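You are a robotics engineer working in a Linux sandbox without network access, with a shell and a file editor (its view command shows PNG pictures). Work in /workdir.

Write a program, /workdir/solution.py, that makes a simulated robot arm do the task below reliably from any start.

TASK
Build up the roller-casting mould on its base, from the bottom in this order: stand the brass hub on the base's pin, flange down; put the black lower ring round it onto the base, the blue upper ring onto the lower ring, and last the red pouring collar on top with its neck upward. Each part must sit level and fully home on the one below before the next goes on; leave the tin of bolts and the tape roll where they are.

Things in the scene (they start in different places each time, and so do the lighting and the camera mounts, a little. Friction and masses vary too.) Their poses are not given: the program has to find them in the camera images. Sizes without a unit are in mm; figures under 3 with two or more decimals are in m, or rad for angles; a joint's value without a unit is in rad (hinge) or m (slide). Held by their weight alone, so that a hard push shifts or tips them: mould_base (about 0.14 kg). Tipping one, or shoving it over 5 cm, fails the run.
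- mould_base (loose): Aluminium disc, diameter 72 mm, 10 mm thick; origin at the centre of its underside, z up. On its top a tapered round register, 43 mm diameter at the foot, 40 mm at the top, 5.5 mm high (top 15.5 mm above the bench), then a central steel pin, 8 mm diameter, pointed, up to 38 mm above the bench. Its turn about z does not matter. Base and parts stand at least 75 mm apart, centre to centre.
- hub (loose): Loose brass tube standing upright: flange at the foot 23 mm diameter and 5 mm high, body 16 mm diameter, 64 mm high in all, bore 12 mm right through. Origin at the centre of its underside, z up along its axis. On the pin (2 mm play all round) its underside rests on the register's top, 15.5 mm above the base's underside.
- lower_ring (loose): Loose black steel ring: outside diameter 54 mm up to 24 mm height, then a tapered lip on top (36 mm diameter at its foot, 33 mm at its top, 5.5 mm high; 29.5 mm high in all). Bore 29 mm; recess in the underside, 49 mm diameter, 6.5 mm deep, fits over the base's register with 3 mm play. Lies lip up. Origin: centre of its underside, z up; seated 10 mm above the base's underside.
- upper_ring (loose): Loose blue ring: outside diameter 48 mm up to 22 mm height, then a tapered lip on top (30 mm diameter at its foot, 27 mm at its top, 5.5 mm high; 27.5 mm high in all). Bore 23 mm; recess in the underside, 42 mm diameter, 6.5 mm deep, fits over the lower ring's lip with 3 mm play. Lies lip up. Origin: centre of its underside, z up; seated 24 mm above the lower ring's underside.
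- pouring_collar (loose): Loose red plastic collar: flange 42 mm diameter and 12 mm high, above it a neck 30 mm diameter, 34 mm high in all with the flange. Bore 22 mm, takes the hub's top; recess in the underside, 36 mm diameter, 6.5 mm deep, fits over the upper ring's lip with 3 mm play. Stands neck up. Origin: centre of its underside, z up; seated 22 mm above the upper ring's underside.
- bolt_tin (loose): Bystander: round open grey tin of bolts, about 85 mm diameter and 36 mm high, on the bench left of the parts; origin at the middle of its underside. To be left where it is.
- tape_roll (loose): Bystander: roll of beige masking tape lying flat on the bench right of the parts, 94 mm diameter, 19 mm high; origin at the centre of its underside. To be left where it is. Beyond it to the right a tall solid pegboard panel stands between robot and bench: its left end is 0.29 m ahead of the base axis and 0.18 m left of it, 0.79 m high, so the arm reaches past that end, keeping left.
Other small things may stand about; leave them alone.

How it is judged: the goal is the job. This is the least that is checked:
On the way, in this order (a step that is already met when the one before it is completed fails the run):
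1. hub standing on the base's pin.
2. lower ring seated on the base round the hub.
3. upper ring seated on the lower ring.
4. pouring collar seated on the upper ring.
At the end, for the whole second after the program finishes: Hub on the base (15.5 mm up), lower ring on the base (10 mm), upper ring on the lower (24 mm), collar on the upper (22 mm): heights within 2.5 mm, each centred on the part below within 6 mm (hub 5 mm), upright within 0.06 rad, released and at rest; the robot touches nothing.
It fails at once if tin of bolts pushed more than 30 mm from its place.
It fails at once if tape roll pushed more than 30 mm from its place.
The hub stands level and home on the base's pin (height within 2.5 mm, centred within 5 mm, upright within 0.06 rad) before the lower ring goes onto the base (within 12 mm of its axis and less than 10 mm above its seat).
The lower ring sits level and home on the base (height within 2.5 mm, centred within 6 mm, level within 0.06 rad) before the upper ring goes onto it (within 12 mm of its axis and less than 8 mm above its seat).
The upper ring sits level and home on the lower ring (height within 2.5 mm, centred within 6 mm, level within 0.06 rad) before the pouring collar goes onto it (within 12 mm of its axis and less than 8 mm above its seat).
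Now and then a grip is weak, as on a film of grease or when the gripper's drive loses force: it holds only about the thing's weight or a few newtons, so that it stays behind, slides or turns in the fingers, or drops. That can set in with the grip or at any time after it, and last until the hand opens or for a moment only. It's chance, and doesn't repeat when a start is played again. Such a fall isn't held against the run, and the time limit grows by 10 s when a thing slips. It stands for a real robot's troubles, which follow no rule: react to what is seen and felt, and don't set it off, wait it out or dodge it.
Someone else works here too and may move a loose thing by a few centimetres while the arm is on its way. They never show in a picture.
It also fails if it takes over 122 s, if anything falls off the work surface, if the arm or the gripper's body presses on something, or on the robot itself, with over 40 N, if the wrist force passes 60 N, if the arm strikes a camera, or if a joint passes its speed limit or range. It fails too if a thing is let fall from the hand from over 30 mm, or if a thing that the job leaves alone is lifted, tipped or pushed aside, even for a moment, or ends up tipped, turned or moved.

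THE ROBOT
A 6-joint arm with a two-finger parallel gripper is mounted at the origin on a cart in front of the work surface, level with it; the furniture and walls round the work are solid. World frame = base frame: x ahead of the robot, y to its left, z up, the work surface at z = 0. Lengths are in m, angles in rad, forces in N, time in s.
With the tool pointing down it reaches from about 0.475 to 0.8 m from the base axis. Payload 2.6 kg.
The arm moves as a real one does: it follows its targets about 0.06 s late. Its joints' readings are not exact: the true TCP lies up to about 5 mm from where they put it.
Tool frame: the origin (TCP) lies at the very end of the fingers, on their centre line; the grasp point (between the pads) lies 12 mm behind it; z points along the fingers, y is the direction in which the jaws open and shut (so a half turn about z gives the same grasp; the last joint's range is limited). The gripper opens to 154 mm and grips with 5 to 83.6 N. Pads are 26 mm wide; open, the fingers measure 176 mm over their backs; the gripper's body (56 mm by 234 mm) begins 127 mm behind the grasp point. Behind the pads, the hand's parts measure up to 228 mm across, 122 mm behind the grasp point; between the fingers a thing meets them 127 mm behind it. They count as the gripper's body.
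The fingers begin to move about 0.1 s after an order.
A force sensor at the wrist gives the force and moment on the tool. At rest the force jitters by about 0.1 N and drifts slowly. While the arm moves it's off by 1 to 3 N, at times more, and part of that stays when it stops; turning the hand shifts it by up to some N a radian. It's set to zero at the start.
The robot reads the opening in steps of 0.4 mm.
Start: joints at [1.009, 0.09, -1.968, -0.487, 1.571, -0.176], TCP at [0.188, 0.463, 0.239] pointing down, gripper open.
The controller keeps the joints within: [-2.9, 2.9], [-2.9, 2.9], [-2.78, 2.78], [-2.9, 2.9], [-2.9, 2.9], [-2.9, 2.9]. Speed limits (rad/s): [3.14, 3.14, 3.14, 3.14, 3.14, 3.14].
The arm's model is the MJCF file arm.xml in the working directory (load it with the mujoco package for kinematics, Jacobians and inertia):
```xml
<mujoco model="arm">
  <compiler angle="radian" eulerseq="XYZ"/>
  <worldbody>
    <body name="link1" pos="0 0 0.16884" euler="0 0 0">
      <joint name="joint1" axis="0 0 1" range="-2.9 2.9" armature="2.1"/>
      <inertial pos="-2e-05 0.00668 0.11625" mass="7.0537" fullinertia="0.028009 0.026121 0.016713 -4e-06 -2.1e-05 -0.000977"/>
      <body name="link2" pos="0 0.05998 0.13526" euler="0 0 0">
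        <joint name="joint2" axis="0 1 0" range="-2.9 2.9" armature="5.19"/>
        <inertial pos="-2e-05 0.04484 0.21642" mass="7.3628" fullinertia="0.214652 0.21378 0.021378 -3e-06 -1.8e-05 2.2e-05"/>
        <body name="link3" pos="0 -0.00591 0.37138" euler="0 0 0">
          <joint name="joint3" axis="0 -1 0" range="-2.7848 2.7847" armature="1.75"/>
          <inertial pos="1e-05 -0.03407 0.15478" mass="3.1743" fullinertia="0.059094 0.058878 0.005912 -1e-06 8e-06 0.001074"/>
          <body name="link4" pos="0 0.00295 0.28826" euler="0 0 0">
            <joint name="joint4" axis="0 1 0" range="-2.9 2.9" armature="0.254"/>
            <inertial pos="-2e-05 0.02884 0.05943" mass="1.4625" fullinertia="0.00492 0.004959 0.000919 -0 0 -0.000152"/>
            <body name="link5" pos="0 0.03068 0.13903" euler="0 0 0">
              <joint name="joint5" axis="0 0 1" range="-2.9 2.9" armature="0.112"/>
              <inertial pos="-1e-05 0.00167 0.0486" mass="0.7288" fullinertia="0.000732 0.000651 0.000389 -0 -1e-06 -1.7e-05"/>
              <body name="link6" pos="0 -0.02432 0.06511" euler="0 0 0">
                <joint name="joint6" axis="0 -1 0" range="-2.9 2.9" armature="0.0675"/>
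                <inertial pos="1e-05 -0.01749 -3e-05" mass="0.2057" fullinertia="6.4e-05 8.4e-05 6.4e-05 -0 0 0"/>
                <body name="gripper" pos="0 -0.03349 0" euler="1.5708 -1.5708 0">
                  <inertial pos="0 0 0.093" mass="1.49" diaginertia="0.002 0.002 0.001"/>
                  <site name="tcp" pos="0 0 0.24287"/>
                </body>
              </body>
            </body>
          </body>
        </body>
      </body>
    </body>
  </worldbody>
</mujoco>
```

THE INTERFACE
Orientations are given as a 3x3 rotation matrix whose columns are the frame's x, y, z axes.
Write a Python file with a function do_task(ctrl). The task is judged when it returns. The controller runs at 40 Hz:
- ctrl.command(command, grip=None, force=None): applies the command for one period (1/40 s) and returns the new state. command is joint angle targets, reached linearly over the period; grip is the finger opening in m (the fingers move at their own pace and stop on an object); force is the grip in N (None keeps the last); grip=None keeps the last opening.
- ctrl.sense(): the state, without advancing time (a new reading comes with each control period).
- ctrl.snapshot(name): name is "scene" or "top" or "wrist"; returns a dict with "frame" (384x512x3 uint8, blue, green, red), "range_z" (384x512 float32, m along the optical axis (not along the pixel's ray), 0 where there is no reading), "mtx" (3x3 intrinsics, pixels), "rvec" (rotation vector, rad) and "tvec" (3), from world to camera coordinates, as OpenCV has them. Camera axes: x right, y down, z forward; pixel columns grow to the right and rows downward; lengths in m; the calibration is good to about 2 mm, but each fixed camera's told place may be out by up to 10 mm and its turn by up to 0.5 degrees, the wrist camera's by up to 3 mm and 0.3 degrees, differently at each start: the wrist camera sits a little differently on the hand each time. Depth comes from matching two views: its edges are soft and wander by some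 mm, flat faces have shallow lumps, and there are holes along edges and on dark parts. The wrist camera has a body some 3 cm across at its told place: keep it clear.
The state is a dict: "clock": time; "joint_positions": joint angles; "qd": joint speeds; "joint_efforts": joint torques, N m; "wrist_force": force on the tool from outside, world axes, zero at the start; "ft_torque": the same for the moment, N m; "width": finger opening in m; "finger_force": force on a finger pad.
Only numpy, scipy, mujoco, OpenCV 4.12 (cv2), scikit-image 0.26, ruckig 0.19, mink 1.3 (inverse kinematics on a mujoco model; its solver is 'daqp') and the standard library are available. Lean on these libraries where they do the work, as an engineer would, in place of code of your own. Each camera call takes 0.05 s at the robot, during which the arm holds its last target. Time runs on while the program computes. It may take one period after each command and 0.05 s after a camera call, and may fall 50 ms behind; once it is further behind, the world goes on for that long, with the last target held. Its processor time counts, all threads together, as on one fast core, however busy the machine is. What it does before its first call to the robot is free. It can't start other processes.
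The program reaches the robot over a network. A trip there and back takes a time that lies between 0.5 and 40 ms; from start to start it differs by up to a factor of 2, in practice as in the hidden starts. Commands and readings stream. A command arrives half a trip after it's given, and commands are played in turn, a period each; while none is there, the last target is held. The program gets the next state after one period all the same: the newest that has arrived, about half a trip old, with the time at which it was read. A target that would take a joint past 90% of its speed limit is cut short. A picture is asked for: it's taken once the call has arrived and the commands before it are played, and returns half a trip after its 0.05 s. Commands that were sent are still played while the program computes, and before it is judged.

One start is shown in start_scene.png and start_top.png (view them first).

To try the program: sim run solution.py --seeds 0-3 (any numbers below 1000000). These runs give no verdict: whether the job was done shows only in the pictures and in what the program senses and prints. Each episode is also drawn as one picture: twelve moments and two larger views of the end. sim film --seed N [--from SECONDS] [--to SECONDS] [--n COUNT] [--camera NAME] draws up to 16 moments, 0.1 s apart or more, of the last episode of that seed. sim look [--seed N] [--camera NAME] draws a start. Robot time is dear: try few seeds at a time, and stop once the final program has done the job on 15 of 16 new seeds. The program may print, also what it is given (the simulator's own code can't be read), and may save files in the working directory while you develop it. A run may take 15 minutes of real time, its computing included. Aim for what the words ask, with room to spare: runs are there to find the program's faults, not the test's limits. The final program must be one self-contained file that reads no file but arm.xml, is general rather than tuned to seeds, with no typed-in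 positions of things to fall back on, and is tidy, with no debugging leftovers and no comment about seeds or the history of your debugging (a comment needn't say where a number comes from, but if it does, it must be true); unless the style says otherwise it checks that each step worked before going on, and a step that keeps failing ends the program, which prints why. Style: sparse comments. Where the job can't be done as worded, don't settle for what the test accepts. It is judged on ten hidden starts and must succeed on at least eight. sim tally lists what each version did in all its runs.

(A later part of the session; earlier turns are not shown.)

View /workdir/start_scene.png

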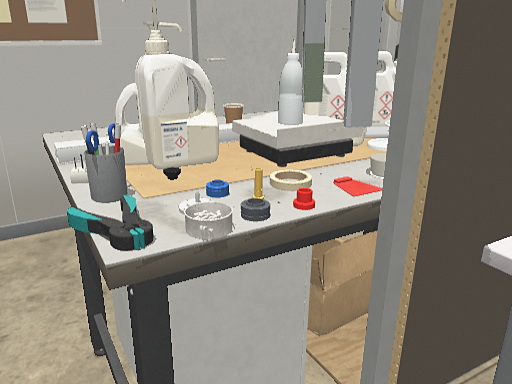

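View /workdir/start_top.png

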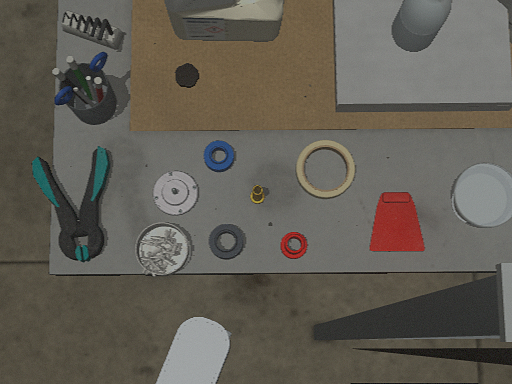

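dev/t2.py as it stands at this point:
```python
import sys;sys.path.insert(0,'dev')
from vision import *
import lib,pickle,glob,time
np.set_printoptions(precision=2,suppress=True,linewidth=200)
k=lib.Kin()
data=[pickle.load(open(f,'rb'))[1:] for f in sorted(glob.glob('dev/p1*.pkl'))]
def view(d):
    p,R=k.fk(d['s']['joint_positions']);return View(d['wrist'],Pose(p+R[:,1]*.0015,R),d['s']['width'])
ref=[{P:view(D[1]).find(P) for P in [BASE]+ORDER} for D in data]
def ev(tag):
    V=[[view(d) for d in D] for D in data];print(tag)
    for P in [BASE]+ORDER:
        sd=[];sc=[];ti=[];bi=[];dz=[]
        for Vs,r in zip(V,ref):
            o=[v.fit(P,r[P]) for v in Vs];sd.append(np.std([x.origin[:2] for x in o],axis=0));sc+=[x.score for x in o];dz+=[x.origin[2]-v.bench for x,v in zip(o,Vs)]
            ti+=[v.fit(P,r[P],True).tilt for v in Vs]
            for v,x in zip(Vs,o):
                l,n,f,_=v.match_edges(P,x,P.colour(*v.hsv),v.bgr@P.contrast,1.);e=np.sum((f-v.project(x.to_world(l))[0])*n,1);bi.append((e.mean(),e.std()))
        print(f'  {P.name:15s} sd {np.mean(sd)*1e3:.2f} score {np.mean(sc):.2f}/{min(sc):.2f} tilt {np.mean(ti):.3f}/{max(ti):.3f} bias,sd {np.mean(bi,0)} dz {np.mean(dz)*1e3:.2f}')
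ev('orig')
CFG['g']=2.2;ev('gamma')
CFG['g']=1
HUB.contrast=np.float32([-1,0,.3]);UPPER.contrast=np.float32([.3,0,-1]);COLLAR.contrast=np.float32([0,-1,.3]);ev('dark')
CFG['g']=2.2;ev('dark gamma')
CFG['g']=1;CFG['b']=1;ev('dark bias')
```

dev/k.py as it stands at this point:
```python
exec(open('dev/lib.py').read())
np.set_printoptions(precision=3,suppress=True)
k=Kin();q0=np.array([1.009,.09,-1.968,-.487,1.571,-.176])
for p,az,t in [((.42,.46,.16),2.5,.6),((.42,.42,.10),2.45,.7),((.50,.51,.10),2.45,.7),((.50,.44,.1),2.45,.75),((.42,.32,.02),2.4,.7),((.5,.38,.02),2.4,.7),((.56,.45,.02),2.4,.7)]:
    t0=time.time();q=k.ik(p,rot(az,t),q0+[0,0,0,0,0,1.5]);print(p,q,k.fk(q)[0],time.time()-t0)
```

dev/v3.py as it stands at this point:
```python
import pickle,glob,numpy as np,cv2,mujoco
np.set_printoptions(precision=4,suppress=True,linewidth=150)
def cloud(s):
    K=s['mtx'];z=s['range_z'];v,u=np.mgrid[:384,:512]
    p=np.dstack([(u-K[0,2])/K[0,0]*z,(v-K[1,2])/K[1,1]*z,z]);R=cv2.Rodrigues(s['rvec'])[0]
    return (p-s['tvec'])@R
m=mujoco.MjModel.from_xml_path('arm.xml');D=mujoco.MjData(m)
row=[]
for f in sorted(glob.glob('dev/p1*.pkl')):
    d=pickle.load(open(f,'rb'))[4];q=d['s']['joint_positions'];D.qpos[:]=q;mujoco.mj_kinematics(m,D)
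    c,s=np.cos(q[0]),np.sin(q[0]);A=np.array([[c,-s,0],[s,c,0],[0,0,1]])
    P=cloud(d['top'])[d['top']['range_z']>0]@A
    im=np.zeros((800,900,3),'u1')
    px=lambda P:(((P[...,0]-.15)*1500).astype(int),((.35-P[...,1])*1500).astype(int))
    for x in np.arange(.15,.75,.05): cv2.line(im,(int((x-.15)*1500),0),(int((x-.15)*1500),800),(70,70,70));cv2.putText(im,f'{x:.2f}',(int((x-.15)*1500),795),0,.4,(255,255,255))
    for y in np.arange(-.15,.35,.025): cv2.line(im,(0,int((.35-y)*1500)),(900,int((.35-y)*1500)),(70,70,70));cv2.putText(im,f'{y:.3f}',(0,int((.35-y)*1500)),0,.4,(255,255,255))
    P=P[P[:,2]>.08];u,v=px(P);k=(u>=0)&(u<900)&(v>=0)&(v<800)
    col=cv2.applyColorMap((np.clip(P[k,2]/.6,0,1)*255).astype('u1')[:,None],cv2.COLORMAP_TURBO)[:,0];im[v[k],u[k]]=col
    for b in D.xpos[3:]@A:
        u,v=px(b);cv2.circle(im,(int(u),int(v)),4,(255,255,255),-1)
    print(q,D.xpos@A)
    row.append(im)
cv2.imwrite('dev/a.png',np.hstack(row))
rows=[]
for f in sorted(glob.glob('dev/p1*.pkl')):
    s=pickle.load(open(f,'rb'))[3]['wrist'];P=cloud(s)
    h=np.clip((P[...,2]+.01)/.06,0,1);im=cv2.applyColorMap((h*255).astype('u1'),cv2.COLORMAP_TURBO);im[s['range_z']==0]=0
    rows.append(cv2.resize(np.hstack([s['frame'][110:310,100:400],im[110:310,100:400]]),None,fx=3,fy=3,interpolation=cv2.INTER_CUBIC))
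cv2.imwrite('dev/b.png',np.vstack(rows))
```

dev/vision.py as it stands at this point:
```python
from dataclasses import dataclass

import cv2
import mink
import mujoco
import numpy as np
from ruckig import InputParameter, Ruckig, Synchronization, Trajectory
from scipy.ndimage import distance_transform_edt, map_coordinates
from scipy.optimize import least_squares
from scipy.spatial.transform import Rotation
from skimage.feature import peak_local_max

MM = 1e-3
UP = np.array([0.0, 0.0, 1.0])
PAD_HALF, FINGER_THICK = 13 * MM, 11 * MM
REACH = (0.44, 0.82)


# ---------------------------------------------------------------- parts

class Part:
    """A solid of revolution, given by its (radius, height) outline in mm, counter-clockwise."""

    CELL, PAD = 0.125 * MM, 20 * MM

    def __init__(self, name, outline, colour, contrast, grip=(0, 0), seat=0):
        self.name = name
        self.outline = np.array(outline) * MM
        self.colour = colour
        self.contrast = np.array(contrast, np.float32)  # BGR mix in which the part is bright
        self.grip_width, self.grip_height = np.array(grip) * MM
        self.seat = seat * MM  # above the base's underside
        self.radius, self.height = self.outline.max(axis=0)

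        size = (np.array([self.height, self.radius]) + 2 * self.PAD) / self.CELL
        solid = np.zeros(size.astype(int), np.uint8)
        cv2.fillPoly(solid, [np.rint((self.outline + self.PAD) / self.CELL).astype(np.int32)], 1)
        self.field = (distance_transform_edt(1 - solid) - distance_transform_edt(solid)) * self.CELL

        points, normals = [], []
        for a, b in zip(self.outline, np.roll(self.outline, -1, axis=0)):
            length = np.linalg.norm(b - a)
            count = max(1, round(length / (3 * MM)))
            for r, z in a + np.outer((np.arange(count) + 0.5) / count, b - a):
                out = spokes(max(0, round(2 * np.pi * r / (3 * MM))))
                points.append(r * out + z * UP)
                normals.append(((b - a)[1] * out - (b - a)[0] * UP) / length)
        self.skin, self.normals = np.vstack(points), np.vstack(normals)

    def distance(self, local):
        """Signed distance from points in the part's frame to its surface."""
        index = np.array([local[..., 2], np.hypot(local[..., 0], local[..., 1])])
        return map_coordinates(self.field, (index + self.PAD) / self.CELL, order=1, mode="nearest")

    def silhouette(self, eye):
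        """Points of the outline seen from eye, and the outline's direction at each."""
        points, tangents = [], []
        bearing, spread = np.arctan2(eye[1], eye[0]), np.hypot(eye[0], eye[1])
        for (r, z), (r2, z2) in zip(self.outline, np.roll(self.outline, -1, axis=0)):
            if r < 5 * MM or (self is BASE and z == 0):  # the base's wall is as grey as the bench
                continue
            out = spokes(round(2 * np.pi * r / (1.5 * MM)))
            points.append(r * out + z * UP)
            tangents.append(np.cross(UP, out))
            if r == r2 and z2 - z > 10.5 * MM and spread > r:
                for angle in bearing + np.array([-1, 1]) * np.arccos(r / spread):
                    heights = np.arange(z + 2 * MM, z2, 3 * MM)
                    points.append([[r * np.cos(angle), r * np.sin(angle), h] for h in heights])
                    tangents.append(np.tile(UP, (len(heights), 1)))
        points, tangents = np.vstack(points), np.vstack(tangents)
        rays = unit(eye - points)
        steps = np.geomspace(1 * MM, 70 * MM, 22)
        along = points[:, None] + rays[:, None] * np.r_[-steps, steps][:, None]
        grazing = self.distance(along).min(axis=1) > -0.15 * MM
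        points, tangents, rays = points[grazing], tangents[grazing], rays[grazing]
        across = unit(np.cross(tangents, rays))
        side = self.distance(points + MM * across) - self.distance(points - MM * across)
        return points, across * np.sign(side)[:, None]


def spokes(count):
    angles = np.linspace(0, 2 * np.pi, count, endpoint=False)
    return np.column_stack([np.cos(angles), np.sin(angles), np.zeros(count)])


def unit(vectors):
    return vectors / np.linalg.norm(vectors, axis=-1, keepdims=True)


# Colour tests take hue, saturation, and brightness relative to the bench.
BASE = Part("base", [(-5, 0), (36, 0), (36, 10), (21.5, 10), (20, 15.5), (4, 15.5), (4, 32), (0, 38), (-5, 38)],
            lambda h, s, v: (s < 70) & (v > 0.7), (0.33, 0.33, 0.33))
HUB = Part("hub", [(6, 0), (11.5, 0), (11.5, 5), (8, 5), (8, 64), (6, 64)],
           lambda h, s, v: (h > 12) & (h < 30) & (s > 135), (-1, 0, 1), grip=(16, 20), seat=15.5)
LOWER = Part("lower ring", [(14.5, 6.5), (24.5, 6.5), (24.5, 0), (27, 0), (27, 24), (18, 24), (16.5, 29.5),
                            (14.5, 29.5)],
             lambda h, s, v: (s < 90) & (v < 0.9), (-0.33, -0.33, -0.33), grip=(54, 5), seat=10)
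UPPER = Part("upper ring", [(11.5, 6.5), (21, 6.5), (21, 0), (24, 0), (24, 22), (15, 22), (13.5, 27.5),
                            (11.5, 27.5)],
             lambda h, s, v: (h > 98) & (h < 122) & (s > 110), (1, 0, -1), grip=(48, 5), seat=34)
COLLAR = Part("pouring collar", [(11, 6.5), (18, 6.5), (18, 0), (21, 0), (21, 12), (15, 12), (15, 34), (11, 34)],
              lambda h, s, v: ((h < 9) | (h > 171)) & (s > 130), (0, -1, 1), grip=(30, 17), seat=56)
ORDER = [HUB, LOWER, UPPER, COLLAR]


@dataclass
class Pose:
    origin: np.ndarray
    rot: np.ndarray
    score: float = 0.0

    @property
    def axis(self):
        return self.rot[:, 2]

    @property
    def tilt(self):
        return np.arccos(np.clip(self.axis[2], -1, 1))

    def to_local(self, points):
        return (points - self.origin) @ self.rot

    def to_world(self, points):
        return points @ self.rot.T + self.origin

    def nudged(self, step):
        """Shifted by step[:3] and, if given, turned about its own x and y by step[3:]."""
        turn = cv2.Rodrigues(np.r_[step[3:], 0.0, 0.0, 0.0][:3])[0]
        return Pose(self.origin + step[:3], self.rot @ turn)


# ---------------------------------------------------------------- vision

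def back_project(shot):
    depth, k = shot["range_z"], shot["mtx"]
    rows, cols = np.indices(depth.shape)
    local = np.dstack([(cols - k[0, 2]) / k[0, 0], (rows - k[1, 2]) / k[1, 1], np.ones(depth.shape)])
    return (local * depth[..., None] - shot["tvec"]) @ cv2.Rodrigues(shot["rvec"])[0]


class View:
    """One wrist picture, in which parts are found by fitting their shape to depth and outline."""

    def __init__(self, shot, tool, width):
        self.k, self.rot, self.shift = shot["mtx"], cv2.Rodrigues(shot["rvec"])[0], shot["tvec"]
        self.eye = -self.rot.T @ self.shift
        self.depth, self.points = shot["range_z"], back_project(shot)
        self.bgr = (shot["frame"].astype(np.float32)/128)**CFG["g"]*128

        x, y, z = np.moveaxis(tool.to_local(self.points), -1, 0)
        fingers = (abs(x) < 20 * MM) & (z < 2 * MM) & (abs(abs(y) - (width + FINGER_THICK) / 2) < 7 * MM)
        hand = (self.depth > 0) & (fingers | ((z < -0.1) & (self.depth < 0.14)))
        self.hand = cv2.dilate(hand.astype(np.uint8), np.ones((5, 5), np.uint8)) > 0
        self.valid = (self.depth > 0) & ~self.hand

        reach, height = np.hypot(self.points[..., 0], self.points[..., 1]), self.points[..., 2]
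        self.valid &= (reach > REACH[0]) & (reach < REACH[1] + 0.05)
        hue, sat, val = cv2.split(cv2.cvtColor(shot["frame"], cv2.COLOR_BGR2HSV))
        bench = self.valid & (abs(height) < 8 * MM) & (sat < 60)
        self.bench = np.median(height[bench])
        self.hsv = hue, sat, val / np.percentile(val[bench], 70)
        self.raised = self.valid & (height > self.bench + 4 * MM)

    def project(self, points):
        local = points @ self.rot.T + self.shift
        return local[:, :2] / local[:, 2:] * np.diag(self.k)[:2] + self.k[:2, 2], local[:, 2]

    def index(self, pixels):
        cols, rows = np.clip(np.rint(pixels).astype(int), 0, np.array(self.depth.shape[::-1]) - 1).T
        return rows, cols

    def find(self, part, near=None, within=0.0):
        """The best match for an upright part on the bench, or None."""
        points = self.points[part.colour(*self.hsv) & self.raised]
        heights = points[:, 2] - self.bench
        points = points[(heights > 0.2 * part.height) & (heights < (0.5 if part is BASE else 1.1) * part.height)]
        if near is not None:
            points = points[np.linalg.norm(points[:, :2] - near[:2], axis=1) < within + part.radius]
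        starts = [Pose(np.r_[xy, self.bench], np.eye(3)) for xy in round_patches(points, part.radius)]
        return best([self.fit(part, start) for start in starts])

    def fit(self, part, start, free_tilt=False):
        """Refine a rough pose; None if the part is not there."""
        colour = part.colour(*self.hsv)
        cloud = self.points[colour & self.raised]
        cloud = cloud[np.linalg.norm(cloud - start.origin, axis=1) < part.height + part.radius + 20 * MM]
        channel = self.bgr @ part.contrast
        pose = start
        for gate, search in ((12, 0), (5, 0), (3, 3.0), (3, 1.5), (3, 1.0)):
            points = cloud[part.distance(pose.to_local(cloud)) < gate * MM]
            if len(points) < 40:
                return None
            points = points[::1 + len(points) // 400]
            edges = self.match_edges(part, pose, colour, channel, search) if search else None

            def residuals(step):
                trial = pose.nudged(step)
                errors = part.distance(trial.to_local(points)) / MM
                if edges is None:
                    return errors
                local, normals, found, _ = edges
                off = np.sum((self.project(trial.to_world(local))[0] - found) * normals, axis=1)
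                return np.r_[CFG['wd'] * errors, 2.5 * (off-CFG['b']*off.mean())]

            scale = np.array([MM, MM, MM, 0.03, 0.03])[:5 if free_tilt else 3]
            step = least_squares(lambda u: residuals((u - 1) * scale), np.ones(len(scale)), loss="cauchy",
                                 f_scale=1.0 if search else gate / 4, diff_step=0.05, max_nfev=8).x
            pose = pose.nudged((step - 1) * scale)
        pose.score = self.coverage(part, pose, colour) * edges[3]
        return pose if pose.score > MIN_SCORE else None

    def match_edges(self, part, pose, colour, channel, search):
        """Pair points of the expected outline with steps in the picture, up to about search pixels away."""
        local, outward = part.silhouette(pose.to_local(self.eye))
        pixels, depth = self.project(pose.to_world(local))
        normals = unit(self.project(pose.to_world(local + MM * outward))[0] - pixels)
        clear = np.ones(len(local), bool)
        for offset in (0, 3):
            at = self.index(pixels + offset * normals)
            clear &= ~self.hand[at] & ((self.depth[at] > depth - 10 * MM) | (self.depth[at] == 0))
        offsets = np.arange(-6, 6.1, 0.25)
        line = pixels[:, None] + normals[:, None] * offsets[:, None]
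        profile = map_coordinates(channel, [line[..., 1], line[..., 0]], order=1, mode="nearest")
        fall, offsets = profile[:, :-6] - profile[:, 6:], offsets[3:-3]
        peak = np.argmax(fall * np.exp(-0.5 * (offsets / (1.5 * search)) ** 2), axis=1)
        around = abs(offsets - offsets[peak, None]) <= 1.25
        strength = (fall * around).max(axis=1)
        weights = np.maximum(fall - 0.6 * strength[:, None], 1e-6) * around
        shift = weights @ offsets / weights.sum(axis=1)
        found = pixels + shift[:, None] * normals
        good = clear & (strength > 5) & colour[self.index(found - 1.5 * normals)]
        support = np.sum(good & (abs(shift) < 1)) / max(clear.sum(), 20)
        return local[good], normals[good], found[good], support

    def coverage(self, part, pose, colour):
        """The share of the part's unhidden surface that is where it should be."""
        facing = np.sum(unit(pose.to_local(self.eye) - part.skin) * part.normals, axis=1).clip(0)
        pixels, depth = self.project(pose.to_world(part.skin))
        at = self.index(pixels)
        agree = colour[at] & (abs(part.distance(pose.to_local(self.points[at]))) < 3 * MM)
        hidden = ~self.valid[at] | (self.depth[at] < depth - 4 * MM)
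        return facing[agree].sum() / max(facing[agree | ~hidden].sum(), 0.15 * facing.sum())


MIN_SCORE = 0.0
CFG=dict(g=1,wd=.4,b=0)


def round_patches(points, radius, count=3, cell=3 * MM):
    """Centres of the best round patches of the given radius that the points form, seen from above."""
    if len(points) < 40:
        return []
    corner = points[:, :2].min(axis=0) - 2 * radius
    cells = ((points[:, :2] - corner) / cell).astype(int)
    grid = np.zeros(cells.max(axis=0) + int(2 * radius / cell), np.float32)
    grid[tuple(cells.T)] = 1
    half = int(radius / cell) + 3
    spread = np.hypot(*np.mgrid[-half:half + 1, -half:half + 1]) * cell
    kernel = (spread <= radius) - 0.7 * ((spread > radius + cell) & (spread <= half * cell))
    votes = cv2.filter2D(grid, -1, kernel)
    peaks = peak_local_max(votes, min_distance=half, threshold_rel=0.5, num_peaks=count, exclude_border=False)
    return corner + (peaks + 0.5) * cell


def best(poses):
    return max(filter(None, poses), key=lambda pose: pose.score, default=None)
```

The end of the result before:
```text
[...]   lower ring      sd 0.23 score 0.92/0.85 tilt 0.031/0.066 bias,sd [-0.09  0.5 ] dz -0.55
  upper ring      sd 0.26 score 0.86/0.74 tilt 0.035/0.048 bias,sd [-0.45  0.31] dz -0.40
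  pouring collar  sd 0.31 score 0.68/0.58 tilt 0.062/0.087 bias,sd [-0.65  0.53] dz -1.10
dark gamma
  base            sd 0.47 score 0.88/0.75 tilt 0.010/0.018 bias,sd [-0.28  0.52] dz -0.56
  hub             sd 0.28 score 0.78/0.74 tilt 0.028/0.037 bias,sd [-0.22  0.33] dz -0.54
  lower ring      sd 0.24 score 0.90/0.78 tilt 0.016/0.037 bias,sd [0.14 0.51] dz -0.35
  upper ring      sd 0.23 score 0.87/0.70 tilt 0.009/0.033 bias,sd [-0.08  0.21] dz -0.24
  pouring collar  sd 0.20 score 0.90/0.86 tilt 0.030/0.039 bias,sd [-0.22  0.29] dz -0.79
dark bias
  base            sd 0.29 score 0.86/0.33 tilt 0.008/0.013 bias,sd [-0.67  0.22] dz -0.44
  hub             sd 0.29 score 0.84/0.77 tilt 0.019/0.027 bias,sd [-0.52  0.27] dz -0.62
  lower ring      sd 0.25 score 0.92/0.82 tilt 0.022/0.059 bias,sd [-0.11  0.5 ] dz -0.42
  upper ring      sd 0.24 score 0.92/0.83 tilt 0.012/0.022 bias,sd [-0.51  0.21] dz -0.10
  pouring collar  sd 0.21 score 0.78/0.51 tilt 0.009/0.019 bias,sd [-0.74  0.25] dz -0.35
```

```bash
cd /workdir; python - <<'E'
s=open('dev/t2.py').read()
s=s[:s.index("ev('orig')")]+"""
HUB.contrast=np.float32([-1,0,.3]);UPPER.contrast=np.float32([.3,0,-1]);COLLAR.contrast=np.float32([0,-1,.3])
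CFG['g']=2.2;CFG['b']=1;ev('dark gamma bias')
CFG['wd']=.2;ev('wd .2')
CFG['wd']=.4;CFG['b']=.7;ev('b.7')
im=np.hstack([cv2.resize(data[0][2]['wrist']['frame'][205:295,210:300],None,fx=9,fy=9,interpolation=cv2.INTER_CUBIC),cv2.resize(data[1][3]['wrist']['frame'][200:290,215:305],None,fx=9,fy=9,interpolation=cv2.INTER_CUBIC)])
cv2.imwrite('dev/a.png',im)
"""
open('dev/t2.py','w').write(s)
E
OMP_NUM_THREADS=1 python dev/t2.py
```

View /workdir/dev/a.png

```text
dark gamma bias
  base            sd 0.28 score 0.70/0.10 tilt 0.008/0.013 bias,sd [-0.83  0.25] dz -0.44
  hub             sd 0.28 score 0.80/0.73 tilt 0.023/0.032 bias,sd [-0.23  0.31] dz -0.31
  lower ring      sd 0.26 score 0.91/0.81 tilt 0.017/0.048 bias,sd [0.16 0.5 ] dz -0.45
  upper ring      sd 0.23 score 0.87/0.69 tilt 0.015/0.040 bias,sd [-0.09  0.21] dz -0.14
  pouring collar  sd 0.19 score 0.91/0.87 tilt 0.017/0.025 bias,sd [-0.25  0.27] dz -0.48
wd .2
  base            sd 0.26 score 0.76/0.10 tilt 0.009/0.017 bias,sd [-0.79  0.25] dz -0.44
  hub             sd 0.28 score 0.80/0.73 tilt 0.025/0.034 bias,sd [-0.22  0.3 ] dz -0.65
  lower ring      sd 0.28 score 0.91/0.81 tilt 0.022/0.060 bias,sd [0.16 0.5 ] dz -0.47
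  upper ring      sd 0.24 score 0.87/0.70 tilt 0.018/0.054 bias,sd [-0.09  0.21] dz -0.27
  pouring collar  sd 0.20 score 0.91/0.87 tilt 0.021/0.028 bias,sd [-0.24  0.27] dz -0.52
b.7
  base            sd 0.33 score 0.91/0.72 tilt 0.006/0.010 bias,sd [-0.58  0.33] dz -0.52
  hub             sd 0.28 score 0.79/0.73 tilt 0.024/0.033 bias,sd [-0.23  0.31] dz -0.26
  lower ring      sd 0.25 score 0.91/0.80 tilt 0.018/0.050 bias,sd [0.16 0.5 ] dz -0.46
  upper ring      sd 0.23 score 0.87/0.69 tilt 0.013/0.032 bias,sd [-0.09  0.21] dz -0.15
  pouring collar  sd 0.19 score 0.91/0.86 tilt 0.019/0.027 bias,sd [-0.25  0.27] dz -0.48
```

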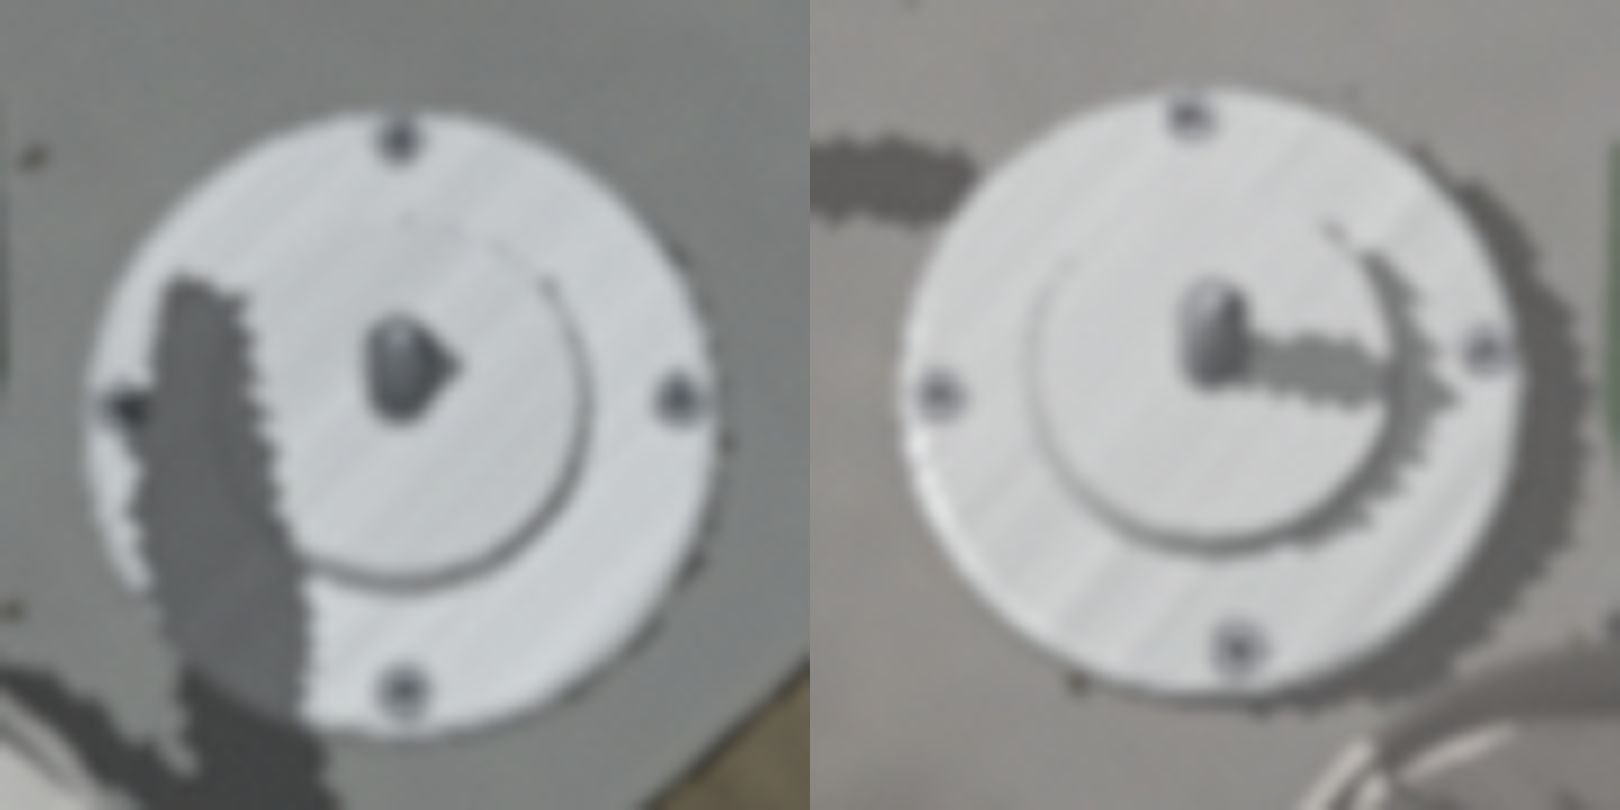

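```bash
cd /workdir; cat dev/lib.py > dev/probe2.py; cat >> dev/probe2.py <<'E'
def do_task(ctrl):
    k=Kin();s=ctrl.sense();q=s['joint_positions'].copy()
    cur=np.array([.40,.48,.19,2.5,.6])
    q1=k.ik(cur[:3],rot(*cur[3:]),q+[0,0,0,0,0,1.5])
    for q in traj(q,q1,[1.2]*6,[2]*6):ctrl.command(q)
    for goal in ([.58,.55,.19,2.3,.65],[.60,.54,.125,2.2,.65]):
        for c in traj(cur,goal,[.25]*3+[1,1],[.6]*3+[2,2]):
            q=k.ik(c[:3],rot(*c[3:]),q);ctrl.command(q)
        cur=np.array(goal)
    for i in range(8):s=ctrl.command(q)
    d={n:ctrl.snapshot(n) for n in ("top","scene","wrist")};d['s']=ctrl.sense();print(q)
    pickle.dump(d,open(f'/workdir/dev/p2.pkl','wb'))
    for i in range(40):s=ctrl.command(q,grip=.03,force=20);print(round(s['width'],4),end=' ')
E
python - <<'E'
exec(open('dev/lib.py').read())
k=Kin();q=k.ik([.60,.54,.125],rot(2.2,.65),np.array([1.009,.09,-1.968,-.487,1.571,1.3]));print(q,k.c.data.xpos)
E
```

```text
[ 0.84461847  1.24925553 -0.40613887  0.07649361  0.93825236  1.83902898] [[ 0.          0.          0.        ]
 [ 0.          0.          0.16884   ]
 [-0.04484812  0.03982772  0.3041    ]
 [ 0.19353491  0.29935923  0.42146676]
 [ 0.38205404  0.5160844   0.3971096 ]
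 [ 0.45023702  0.63906571  0.37480976]
 [ 0.50157295  0.67521969  0.34500563]
 [ 0.51350042  0.65883327  0.31834478]]
```

```bash
cd /workdir; sed -i 's/\[.58,.55,.19,2.3,.65\],\[.60,.54,.125,2.2,.65\]/[.54,.55,.19,2.3,.65],[.575,.565,.135,2.25,.65]/' dev/probe2.py; sim run dev/probe2.py --seeds 3
python - <<'E'
import re
s=open('dev/v3.py').read()
s=s.replace("glob.glob('dev/p1*.pkl')):\n    d=pickle.load(open(f,'rb'))[4]","glob.glob('dev/p2.pkl')):\n    d=pickle.load(open(f,'rb'))")
s=s[:s.index("cv2.imwrite('dev/a.png'")]+"cv2.imwrite('dev/a.png',np.hstack([row[0],cv2.resize(d['top']['frame'],(1066,800))]))"
exec(s)
E
```

View /workdir/dev/a.png

```text
seed 3: ran (6.92 s)
  peaks (forces smoothed over 0.04 s; joint_speed as a share of its limit): {'wrist_N': 2.22, 'joint_speed': 0.41}
  printed:
    [ 0.88885857  1.22898483 -0.41929609  0.0794226   0.93733779  1.8319552 ]
    0.1545 0.1545 0.1545 0.1545 0.1545 0.1534 0.1504 0.146 0.1409 0.1351 0.1292 0.1233 0.1171 0.1113 0.105 0.0988 0.0926 0.0864 0.0802 0.0739 0.0677 0.0615 0.0553 0.049 0.0428 0.0377 0.0344 0.0326 0.0315 0.0307 0.0304 0.0304 0.03 0.03 0.03 0.03 0.03 0.03 0.03 0.03 
seed 3 drawn, picture: /workdir/pics/film_5_3.png
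1 run
[ 0.89    1.2315 -0.4193  0.0789  0.9363  1.832 ] [[ 0.      0.      0.    ]
 [ 0.      0.      0.1688]
 [-0.      0.06    0.3041]
 [ 0.3502  0.0541  0.4277]
 [ 0.6375  0.057   0.4047]
 [ 0.7748  0.0877  0.3827]
 [ 0.836   0.0733  0.353 ]
 [ 0.8317  0.0534  0.3264]]
```

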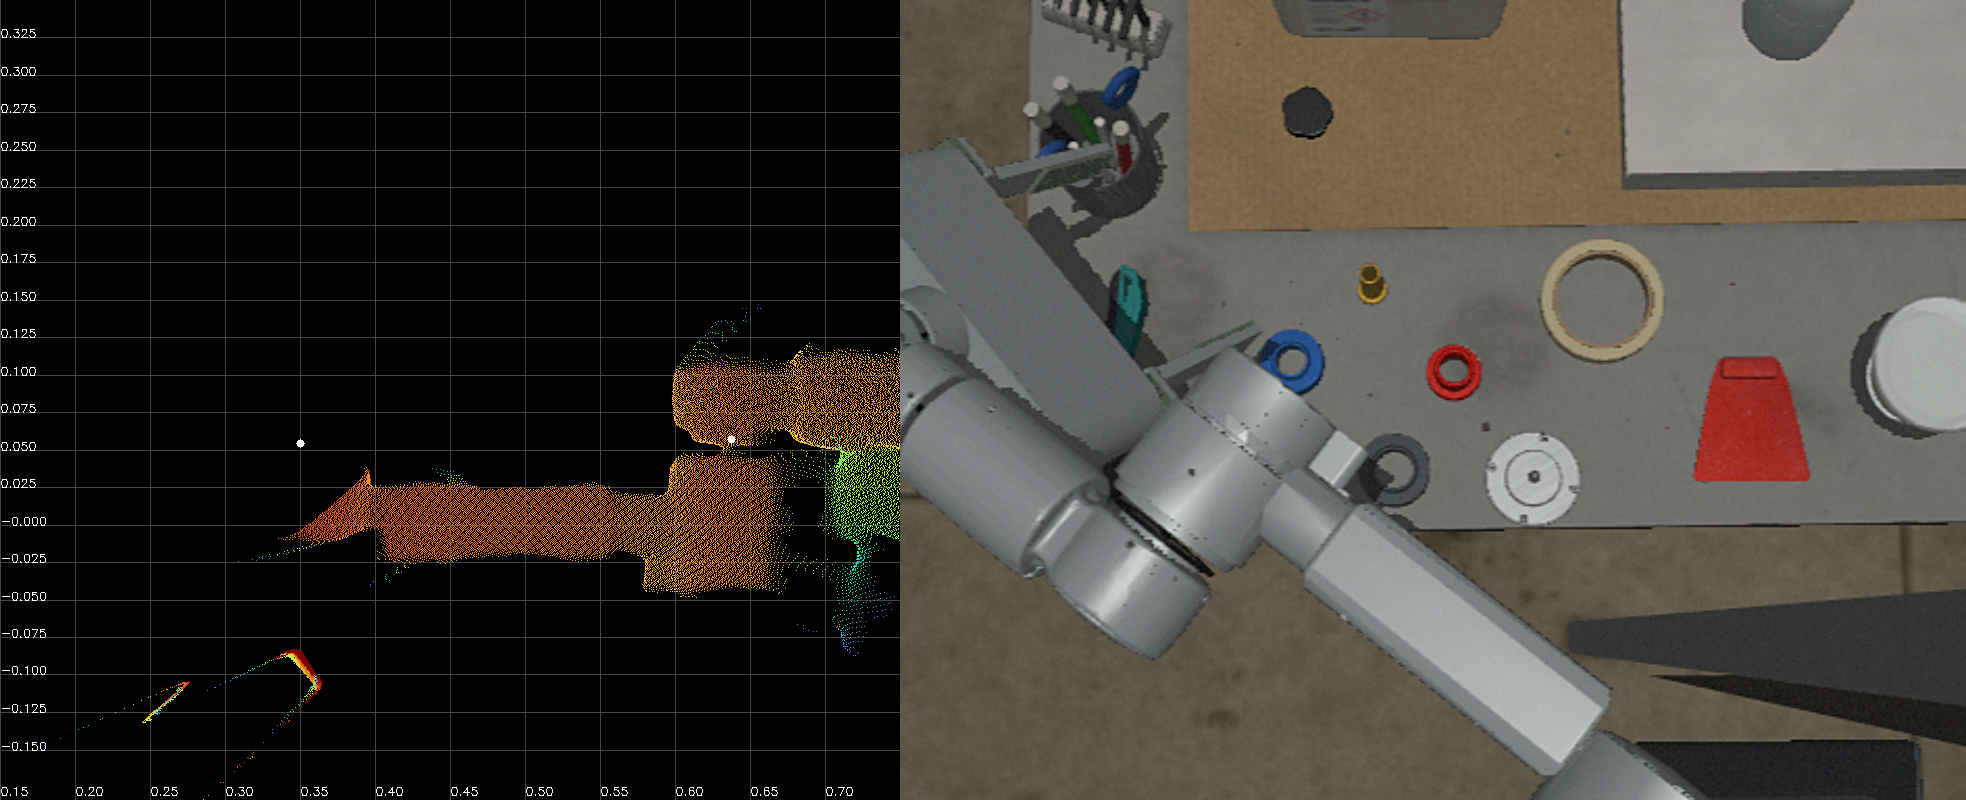

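```bash
cd /workdir; python - <<'E'
s=open('dev/vision.py').read()
s=s.replace('(shot["frame"].astype(np.float32)/128)**CFG["g"]*128','cv2.LUT(shot["frame"], LINEAR_LIGHT)')
s=s.replace("np.r_[CFG['wd'] * errors, 2.5 * (off-CFG['b']*off.mean())]","np.r_[0.4 * errors, 2.5 * (off - 0.7 * off.mean())]  # outlines may look thin or fat all round")
s=s.replace("MIN_SCORE = 0.0\nCFG=dict(g=1,wd=.4,b=0)\n\n\n","")
s=s.replace("REACH = (0.44, 0.82)\n","""REACH = (0.44, 0.82)
LINEAR_LIGHT = ((np.arange(256) / 128) ** 2.2 * 128).astype(np.float32)
MIN_SCORE = 0.35
""")
s=s.replace("(36, 0), (36, 10), (21.5, 10)","(36, 0), (36, 9), (35.2, 10), (21.5, 10)").replace("(self is BASE and z == 0)","(self is BASE and z < 9.5 * MM)")
s=s.replace("(-1, 0, 1), grip","(-1, 0, 0.3), grip").replace("(1, 0, -1), grip","(0.3, 0, -1), grip").replace("(0, -1, 1), grip","(0, -1, 0.3), grip")
s=s.replace("(s < 70) & (v > 0.7)","(s < 70) & (v > 0.55)").replace("(s < 90) & (v < 0.9)","(s < 90) & (v < 1.0)")
s=s.replace("if edges is None:\n","if edges is None or len(edges[0]) < 10:\n")
s=s.replace("(strength > 5)","(strength > 4)")
s=s.replace('''    def find(self, part, near=None, within=0.0):
        """The best match for an upright part on the bench, or None."""
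        points = self.points[part.colour(*self.hsv) & self.raised]
        heights = points[:, 2] - self.bench
''','''    def find(self, part, near=None, within=0.0, level=0.0):
        """The best match for an upright part whose underside is at level above the bench, or None."""
        points = self.points[part.colour(*self.hsv) & self.raised]
        heights = points[:, 2] - self.bench - level
''').replace("Pose(np.r_[xy, self.bench], np.eye(3))","Pose(np.r_[xy, self.bench + level], np.eye(3))")
s=s.replace('''def round_patches(''','''def round_patches(''')
s=s.replace('''        return facing[agree].sum() / max(facing[agree | ~hidden].sum(), 0.15 * facing.sum())
''','''        return facing[agree].sum() / max(facing[agree | ~hidden].sum(), 0.15 * facing.sum())

    def clutter(self, known):
        """Points of everything standing on the bench but the known parts, given as {part: pose}."""
        skip = self.hand.astype(np.uint8)
        for part, pose in known.items():
            skip[self.index(self.project(pose.to_world(part.skin))[0])] = 1
        keep = self.raised & (cv2.dilate(skip, np.ones((9, 9), np.uint8)) == 0)
        return self.points[cv2.medianBlur(keep.astype(np.uint8), 3).astype(bool) & keep]
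''')
open('dev/part_vision.py','w').write(s)
E
cat > dev/part_job.py <<'E'


# ---------------------------------------------------------------- arm

# A stance is (x, y, z, bearing, lean): the TCP's place, and the direction and angle in which the
# hand leans from the vertical. It leans about the jaw axis, so the pads stay vertical.
SURVEY = np.array([0.40, 0.48, 0.19, 2.5, 0.6])
BEARINGS = np.linspace(1.9, 2.9, 11)
LEANS = np.arange(0.56, 1.01, 0.08)
PERIOD = 1 / 40
PEGBOARD = [((0.278, 0.17), (0.317, 0.219)), ((0.255, -0.6), (0.30, 0.18))]  # end post, panel
PEGBOARD_GAP = 18 * MM
GRIP_FORCE = 15.0
JAW_GAP = 7 * MM
TRAVEL_HEIGHT = 0.115


class Setback(Exception):
    """A step went wrong in a way that another try may mend."""


def tool_pose(stance):
    toward = np.array([np.cos(stance[3]), np.sin(stance[3]), 0.0])
    z = -np.sin(stance[4]) * toward - np.cos(stance[4]) * UP
    x = -np.cos(stance[4]) * toward + np.sin(stance[4]) * UP
    return Pose(np.array(stance[:3]), np.column_stack([x, np.cross(z, x), z]))


def stance_at(point, in_tool, bearing, lean):
    """The stance that brings the tool's point in_tool to point."""
    return np.r_[point - tool_pose([0, 0, 0, bearing, lean]).rot @ in_tool, bearing, lean]


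def at_height(stance, z):
    return np.r_[stance[:2], z, stance[3:]]


def timed_line(start, goal, speeds, accelerations):
    request = InputParameter(len(start))
    request.current_position, request.target_position = list(start), list(goal)
    request.max_velocity, request.max_acceleration = list(speeds), list(accelerations)
    request.max_jerk = [6 * a for a in accelerations]
    request.synchronization = Synchronization.Phase
    path = Trajectory(len(start))
    Ruckig(len(start)).calculate(request, path)
    times = np.arange(PERIOD, path.duration + PERIOD, PERIOD).clip(max=path.duration)
    return [np.array(path.at_time(t)[0]) for t in times]


class Kinematics:
    def __init__(self):
        spec = mujoco.MjSpec.from_file("arm.xml")
        shape, forearm = mujoco.mjtGeom, spec.body("link3")
        for low, high in np.array(PEGBOARD):
            spec.worldbody.add_geom(type=shape.mjGEOM_BOX, pos=np.r_[(low + high) / 2, 0.4],
                                    size=np.r_[(high - low) / 2, 0.4])
        forearm.add_geom(type=shape.mjGEOM_CAPSULE, fromto=[0, -0.034, 0, 0, -0.054, 0.288], size=[0.045, 0, 0])
        forearm.add_geom(type=shape.mjGEOM_CYLINDER, fromto=[0, 0, 0.288, 0, -0.099, 0.288], size=[0.055, 0, 0])
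        self.model = spec.compile()
        self.config = mink.Configuration(self.model)
        self.task = mink.FrameTask("tcp", "site", position_cost=1.0, orientation_cost=0.3, lm_damping=1e-3)

    def forward(self, joints):
        self.config.update(joints)
        site = self.config.data.site("tcp")
        return Pose(site.xpos.copy(), site.xmat.reshape(3, 3).copy())

    def inverse(self, stance, guess, gap):
        """Joint angles for a stance; None if it is out of reach or nearer than gap to the pegboard."""
        pose = tool_pose(stance)
        self.task.set_target(mink.SE3.from_rotation_and_translation(mink.SO3.from_matrix(pose.rot), pose.origin))
        self.config.update(guess)
        for _ in range(15):
            if abs(self.task.compute_error(self.config)).max() < 3e-5:
                break
            self.config.integrate_inplace(mink.solve_ik(self.config, [self.task], 1.0, "daqp", damping=1e-6), 1.0)
        else:
            return None
        room = min(mujoco.mj_geomDistance(self.model, self.config.data, board, link, 0.1, None)
                   for board in (0, 1) for link in (2, 3))
        return self.config.q if room >= gap else None


class Arm:
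    def __init__(self, ctrl):
        self.kinematics = Kinematics()
        self.ctrl = ctrl
        self.state = ctrl.sense()
        self.joints = np.array(self.state["joint_positions"])
        self.stance = None
        self.opening = None
        self.mount = None

    def step(self, count=1):
        for _ in range(count):
            self.state = self.ctrl.command(self.joints, grip=self.opening, force=GRIP_FORCE)

    def settle(self):
        for waited in range(20):
            self.step()
            if waited >= 3 and abs(self.state["qd"]).max() < 0.01:
                break

    def unfold(self, stance):
        quarter_turn = np.array([0, 0, 0, 0, 0, np.pi / 2])
        goal = self.kinematics.inverse(stance, self.joints + quarter_turn, PEGBOARD_GAP)
        for self.joints in timed_line(self.joints, goal, [1.5] * 6, [2.5] * 6):
            self.step()
        self.stance = stance

    def reaches(self, stance):
        return self.kinematics.inverse(stance, self.joints, PEGBOARD_GAP) is not None

    def move(self, goal, speed=0.3, stop=None):
        """Go straight to a stance; False if stop() ended the move early."""
        for stance in timed_line(self.stance, goal, [speed] * 3 + [1.0] * 2, [0.9] * 3 + [2.5] * 2):
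            joints = self.kinematics.inverse(stance, self.joints, PEGBOARD_GAP / 2)
            if joints is None:
                raise Setback("the way is out of reach or too near the pegboard")
            self.stance, self.joints = stance, joints
            self.step()
            if stop and stop():
                return False
        return True

    def lower(self, z, speed, limit):
        """Go down to z; False if a force over limit stopped the hand first."""
        rest = self.state["wrist_force"]

        def push():
            return np.linalg.norm(self.state["wrist_force"] - rest)

        while not self.move(at_height(self.stance, z), speed, stop=lambda: push() > limit):
            self.stance = at_height(self.stance, self.kinematics.forward(self.state["joint_positions"]).origin[2])
            self.joints = self.kinematics.inverse(self.stance, self.joints, 0.0)
            self.step(6)
            if push() > limit / 2:
                return False
        return True

    def set_jaws(self, opening):
        self.opening = opening
        widths = []
        while len(widths) < 60 and (len(widths) < 10 or np.ptp(widths[-4:]) > 0.5 * MM):
            self.step()
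            widths.append(self.state["width"])
        return widths[-1]

    def look(self):
        """A wrist view taken at rest; view.tool is where the hand then was."""
        self.settle()
        shot = self.ctrl.snapshot("wrist")
        rot = cv2.Rodrigues(shot["rvec"])[0].T
        camera = Pose(-rot @ shot["tvec"], rot)
        if self.mount is None:
            tool = self.kinematics.forward(self.state["joint_positions"])
            self.mount = Pose(camera.to_local(tool.origin), rot.T @ tool.rot)
            x, y, z = tool.to_local(back_project(shot)[shot["range_z"] > 0]).T
            y = y[(abs(x) < 0.02) & (abs(y) < 0.1) & (z > -0.05) & (z < -0.005)]
            self.jaw_centre = (np.median(y[y > 0]) + np.median(y[y < 0])) / 2
        tool = Pose(camera.to_world(self.mount.origin), rot @ self.mount.rot)
        view = View(shot, Pose(tool.to_world(np.array([0, self.jaw_centre, 0])), tool.rot), self.state["width"])
        view.tool = tool
        return view


# ---------------------------------------------------------------- job

def columns(points, cell=4 * MM):
    """Thin points out to a grid and fill in the space below them."""
    cells, which = np.unique(np.rint(points[:, :2] / cell), axis=0, return_inverse=True)
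    tops = np.zeros(len(cells))
    np.maximum.at(tops, which, points[:, 2].clip(max=0.25))
    filled = np.vstack([np.column_stack([cells * cell, tops - drop]) for drop in np.arange(0, 0.25, 3 * cell)])
    return filled[filled[:, 2] > 0]


def hand_clearance(stance, width, obstacles):
    """Distance from the nearest obstacle to the hand, as its jaws move between width and open."""
    local = tool_pose(stance).to_local(obstacles)
    local[:, 1] = abs(local[:, 1])
    finger = (-PAD_HALF, width / 2, -0.14), (PAD_HALF, width / 2 + JAW_GAP + FINGER_THICK, 0.0)
    body = (-0.028, 0.0, -0.3), (0.028, 0.117, -0.134)
    return min(np.linalg.norm(local - local.clip(*box), axis=1).min(initial=1.0) for box in (finger, body))


class Job:
    def __init__(self, ctrl):
        self.arm = Arm(ctrl)
        self.poses = {}
        self.placed = []
        top = back_project(ctrl.snapshot("top")).reshape(-1, 3)
        self.clutter = top[(top[:, 0] > 0.37) & (top[:, 2] > 0.075) & (top[:, 2] < 0.5)]

    def run(self):
        self.arm.unfold(SURVEY)
        view = self.arm.look()
        for part in [BASE] + ORDER:
            self.poses[part] = view.find(part)
            if self.poses[part] is None:
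                raise Setback(f"the {part.name} was not found")
        self.clutter = np.vstack([self.clutter, view.clutter(self.poses)])
        for part in ORDER:
            for _ in range(5):
                try:
                    self.place(part, self.pick(part))
                    self.check_seat(part)
                    break
                except Setback as trouble:
                    print(f"{part.name}: {trouble}")
                    self.arm.set_jaws(part.grip_width + 2 * JAW_GAP)
                    self.arm.move(at_height(self.arm.stance, TRAVEL_HEIGHT))
            else:
                raise Setback(f"gave up on the {part.name}")
            self.placed.append(part)
            print(f"{part.name} is seated")

    def obstacles(self, part, around, view=None):
        points = [self.clutter] + [pose.to_world(other.skin) for other, pose in self.poses.items() if other is not part]
        if view:
            points.append(view.clutter(self.poses))
        points = np.vstack(points)
        return columns(points[np.linalg.norm(points[:, :2] - around[:2], axis=1) < 0.25])

    def best_stance(self, part, origin, lean, obstacles):
        """(merit, stance) for gripping the part standing at origin; the stance is None if none is in reach."""
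        corner = np.array([-PAD_HALF, self.arm.jaw_centre, 0.0])  # the pads' lowest corners
        options = []
        for bearing in BEARINGS:
            stance = stance_at(origin + part.grip_height * UP, corner, bearing, lean)
            room = min(hand_clearance(stance, part.grip_width, obstacles), 15 * MM)
            options.append((room - 3 * MM * abs(bearing - BEARINGS.mean()) - 5 * MM * lean, stance))
        options.sort(key=lambda option: -option[0])
        return next((option for option in options if self.arm.reaches(option[1])), (-np.inf, None))

    def plan_grip(self, part, view=None):
        """The stance to grip in. Its lean has to suit the seat too, as the part must stay upright."""
        origin, seat = self.poses[part].origin, self.poses[BASE].origin + part.seat * UP
        here, there = self.obstacles(part, origin, view), self.obstacles(part, seat, view)
        options = []
        for lean in LEANS:
            merit, stance = self.best_stance(part, origin, lean, here)
            if stance is not None:
                options.append((min(merit, self.best_stance(part, seat, lean, there)[0]), stance))
        merit, stance = max(options, key=lambda option: option[0], default=(-np.inf, None))
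        if merit == -np.inf:
            raise Setback("it is out of reach")
        print("plan", part.name, np.round(stance, 3), round(merit, 4))
        return stance

    def track(self, view, part):
        """Update a loose part's pose; returns how far it has moved."""
        old = self.poses[part]
        new = view.fit(part, old) or view.find(part, old.origin, 0.08)
        if new is None:
            raise Setback(f"lost sight of the {part.name}")
        self.poses[part] = new
        return np.linalg.norm(new.origin - old.origin)

    def track_mould(self, view):
        """Update the base and what is on it; returns how far it has moved."""
        old = self.poses[BASE]
        new = view.fit(BASE, old)
        if new is None and self.placed:
            top = view.find(self.placed[-1], old.origin, 0.08, self.placed[-1].seat)
            new = top and view.fit(BASE, Pose(np.r_[top.origin[:2], old.origin[2]], old.rot))
        new = new or view.find(BASE, old.origin, 0.08)
        if new is None:
            raise Setback("lost sight of the base")
        self.poses[BASE] = new
        for part in self.placed:
            self.poses[part] = Pose(self.poses[part].origin + new.origin - old.origin, np.eye(3))
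        return np.linalg.norm(new.origin - old.origin)

    def pick(self, part):
        arm = self.arm
        grip = self.plan_grip(part)
        planned_at = self.poses[part].origin
        arm.opening = part.grip_width + 0.05
        arm.move(at_height(grip, TRAVEL_HEIGHT))
        view = arm.look()
        if self.track(view, part) > 3 * MM:
            grip = self.plan_grip(part, view)
            planned_at = self.poses[part].origin
            arm.move(at_height(grip, TRAVEL_HEIGHT))
        arm.opening = part.grip_width + 2 * JAW_GAP
        grip[:3] += self.poses[part].origin - planned_at
        arm.move(at_height(grip, grip[2] + part.height - part.grip_height + 15 * MM))
        if self.track(arm.look(), part) > 3 * MM:
            raise Setback("it was moved")
        if not arm.lower(grip[2], 0.06, 8.0):
            raise Setback("the fingers met something")
        if abs(arm.set_jaws(0.0) - part.grip_width) > 3 * MM:
            raise Setback("the grip missed")
        tool = arm.kinematics.forward(arm.state["joint_positions"])
        return Pose(tool.to_local(self.poses[part].origin), tool.rot.T)

    def find_held(self, view, part, held):
        start = Pose(view.tool.to_world(held.origin), np.eye(3))
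        pose = view.fit(part, start)
        if pose is None:
            raise Setback("it slipped")
        free = view.fit(part, pose, True)
        new = Pose(view.tool.to_local(pose.origin), view.tool.rot.T @ pose.rot)
        print("  held", np.round(new.origin * 1e3, 1), "shift", np.round((pose.origin - start.origin) * 1e3, 1), round(pose.score, 2), free and round(free.tilt, 3))
        self.poses[part] = pose
        return new

    def place(self, part, held):
        arm = self.arm
        lean = arm.stance[4]
        hover = (BASE.height if part is HUB else HUB.seat + HUB.height) + 14 * MM
        arm.move(at_height(arm.stance, arm.stance[2] + hover), 0.2)
        seat = self.poses[BASE].origin + part.seat * UP
        bearing = self.best_stance(part, seat, lean, self.obstacles(part, seat))[1][3]
        aside = 0.06 * np.array([np.cos(bearing), np.sin(bearing), 0.0])
        arm.move(stance_at(self.poses[BASE].origin + hover * UP + aside, held.origin, bearing, lean))
        view = arm.look()
        held = self.find_held(view, part, held)
        print("  base moved", round(self.track_mould(view) * 1e3, 1), self.poses[BASE].score)
        centre = self.poses[BASE].origin
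        arm.move(stance_at(centre + hover * UP, held.origin, bearing, lean))
        view = arm.look()
        held = self.find_held(view, part, held)
        again = view.fit(BASE, self.poses[BASE])
        print("  base again", again and (np.round((again.origin - centre) * 1e3, 1), round(again.score, 2)), "off", np.round((self.poses[part].origin - centre) * 1e3, 1))
        goal = stance_at(centre + part.seat * UP, held.origin, bearing, lean)
        arm.move(at_height(goal, arm.stance[2]))
        if arm.lower(goal[2] + 8 * MM, 0.06, 7.0):
            arm.lower(goal[2] - 2.5 * MM, 0.012, 4.0)
        view = arm.look()
        held = self.find_held(view, part, held)
        print("  down", np.round((self.poses[part].origin - centre - part.seat * UP) * 1e3, 1), "tcp", np.round((view.tool.origin - goal[:3]) * 1e3, 1))
        arm.set_jaws(part.grip_width + 2 * JAW_GAP)

    def check_seat(self, part):
        arm = self.arm
        arm.move(at_height(arm.stance, TRAVEL_HEIGHT), 0.2)
        arm.opening = 0.11
        aside = 0.03 * np.array([np.cos(arm.stance[3]), np.sin(arm.stance[3]), 0, 0, 0])
        arm.move(arm.stance + aside)
        view = arm.look()
        moved = self.track_mould(view)
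        self.track(view, part)
        off = self.poses[part].origin - self.poses[BASE].origin - part.seat * UP
        free = view.fit(part, self.poses[part], True)
        print("  seat", np.round(off * 1e3, 1), "base moved", round(moved * 1e3, 1), round(self.poses[BASE].score, 2), round(self.poses[part].score, 2), free and round(free.tilt, 3), arm.state["clock"])
        if abs(off[2]) > 2 * MM or np.hypot(*off[:2]) > 5 * MM:
            raise Setback("it is not home")


def do_task(ctrl):
    try:
        Job(ctrl).run()
    except Setback as trouble:
        print(f"stopped: {trouble}")
E
cat > dev/wrap.py <<'E'


import pickle as _pk, time as _tm
class _Rec:
    def __init__(s,c): s.c=c;s.log=[];s.shots=[]
    def sense(s): return s.c.sense()
    def command(s,q,grip=None,force=None):
        st=s.c.command(q,grip=grip,force=force);s.log.append((np.array(q),grip,st));return st
    def snapshot(s,n):
        d=s.c.snapshot(n);s.shots.append((n,d,s.log[-1][2] if s.log else None));return d
_do=do_task
def do_task(ctrl):
    r=_Rec(ctrl)
    try: _do(r)
    finally:
        f=f'/workdir/dev/logs/{int(_tm.time()*1000)%10**9}.pkl';print(f);_pk.dump((r.log,r.shots),open(f,'wb'))
E
mkdir -p dev/logs; cat dev/part_vision.py dev/part_job.py dev/wrap.py > dev/try1.py; sim run dev/try1.py --seeds 0
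```

```text
seed 0: ran (3.65 s, 0.06 s of it while the program computed)
  peaks (forces smoothed over 0.04 s; joint_speed as a share of its limit): {'wrist_N': 0.85, 'joint_speed': 0.48}
  printed:
    stopped: the base was not found
    /workdir/dev/logs/220110185.pkl
seed 0 drawn, picture: /workdir/pics/film_6_0.png
1 run
```

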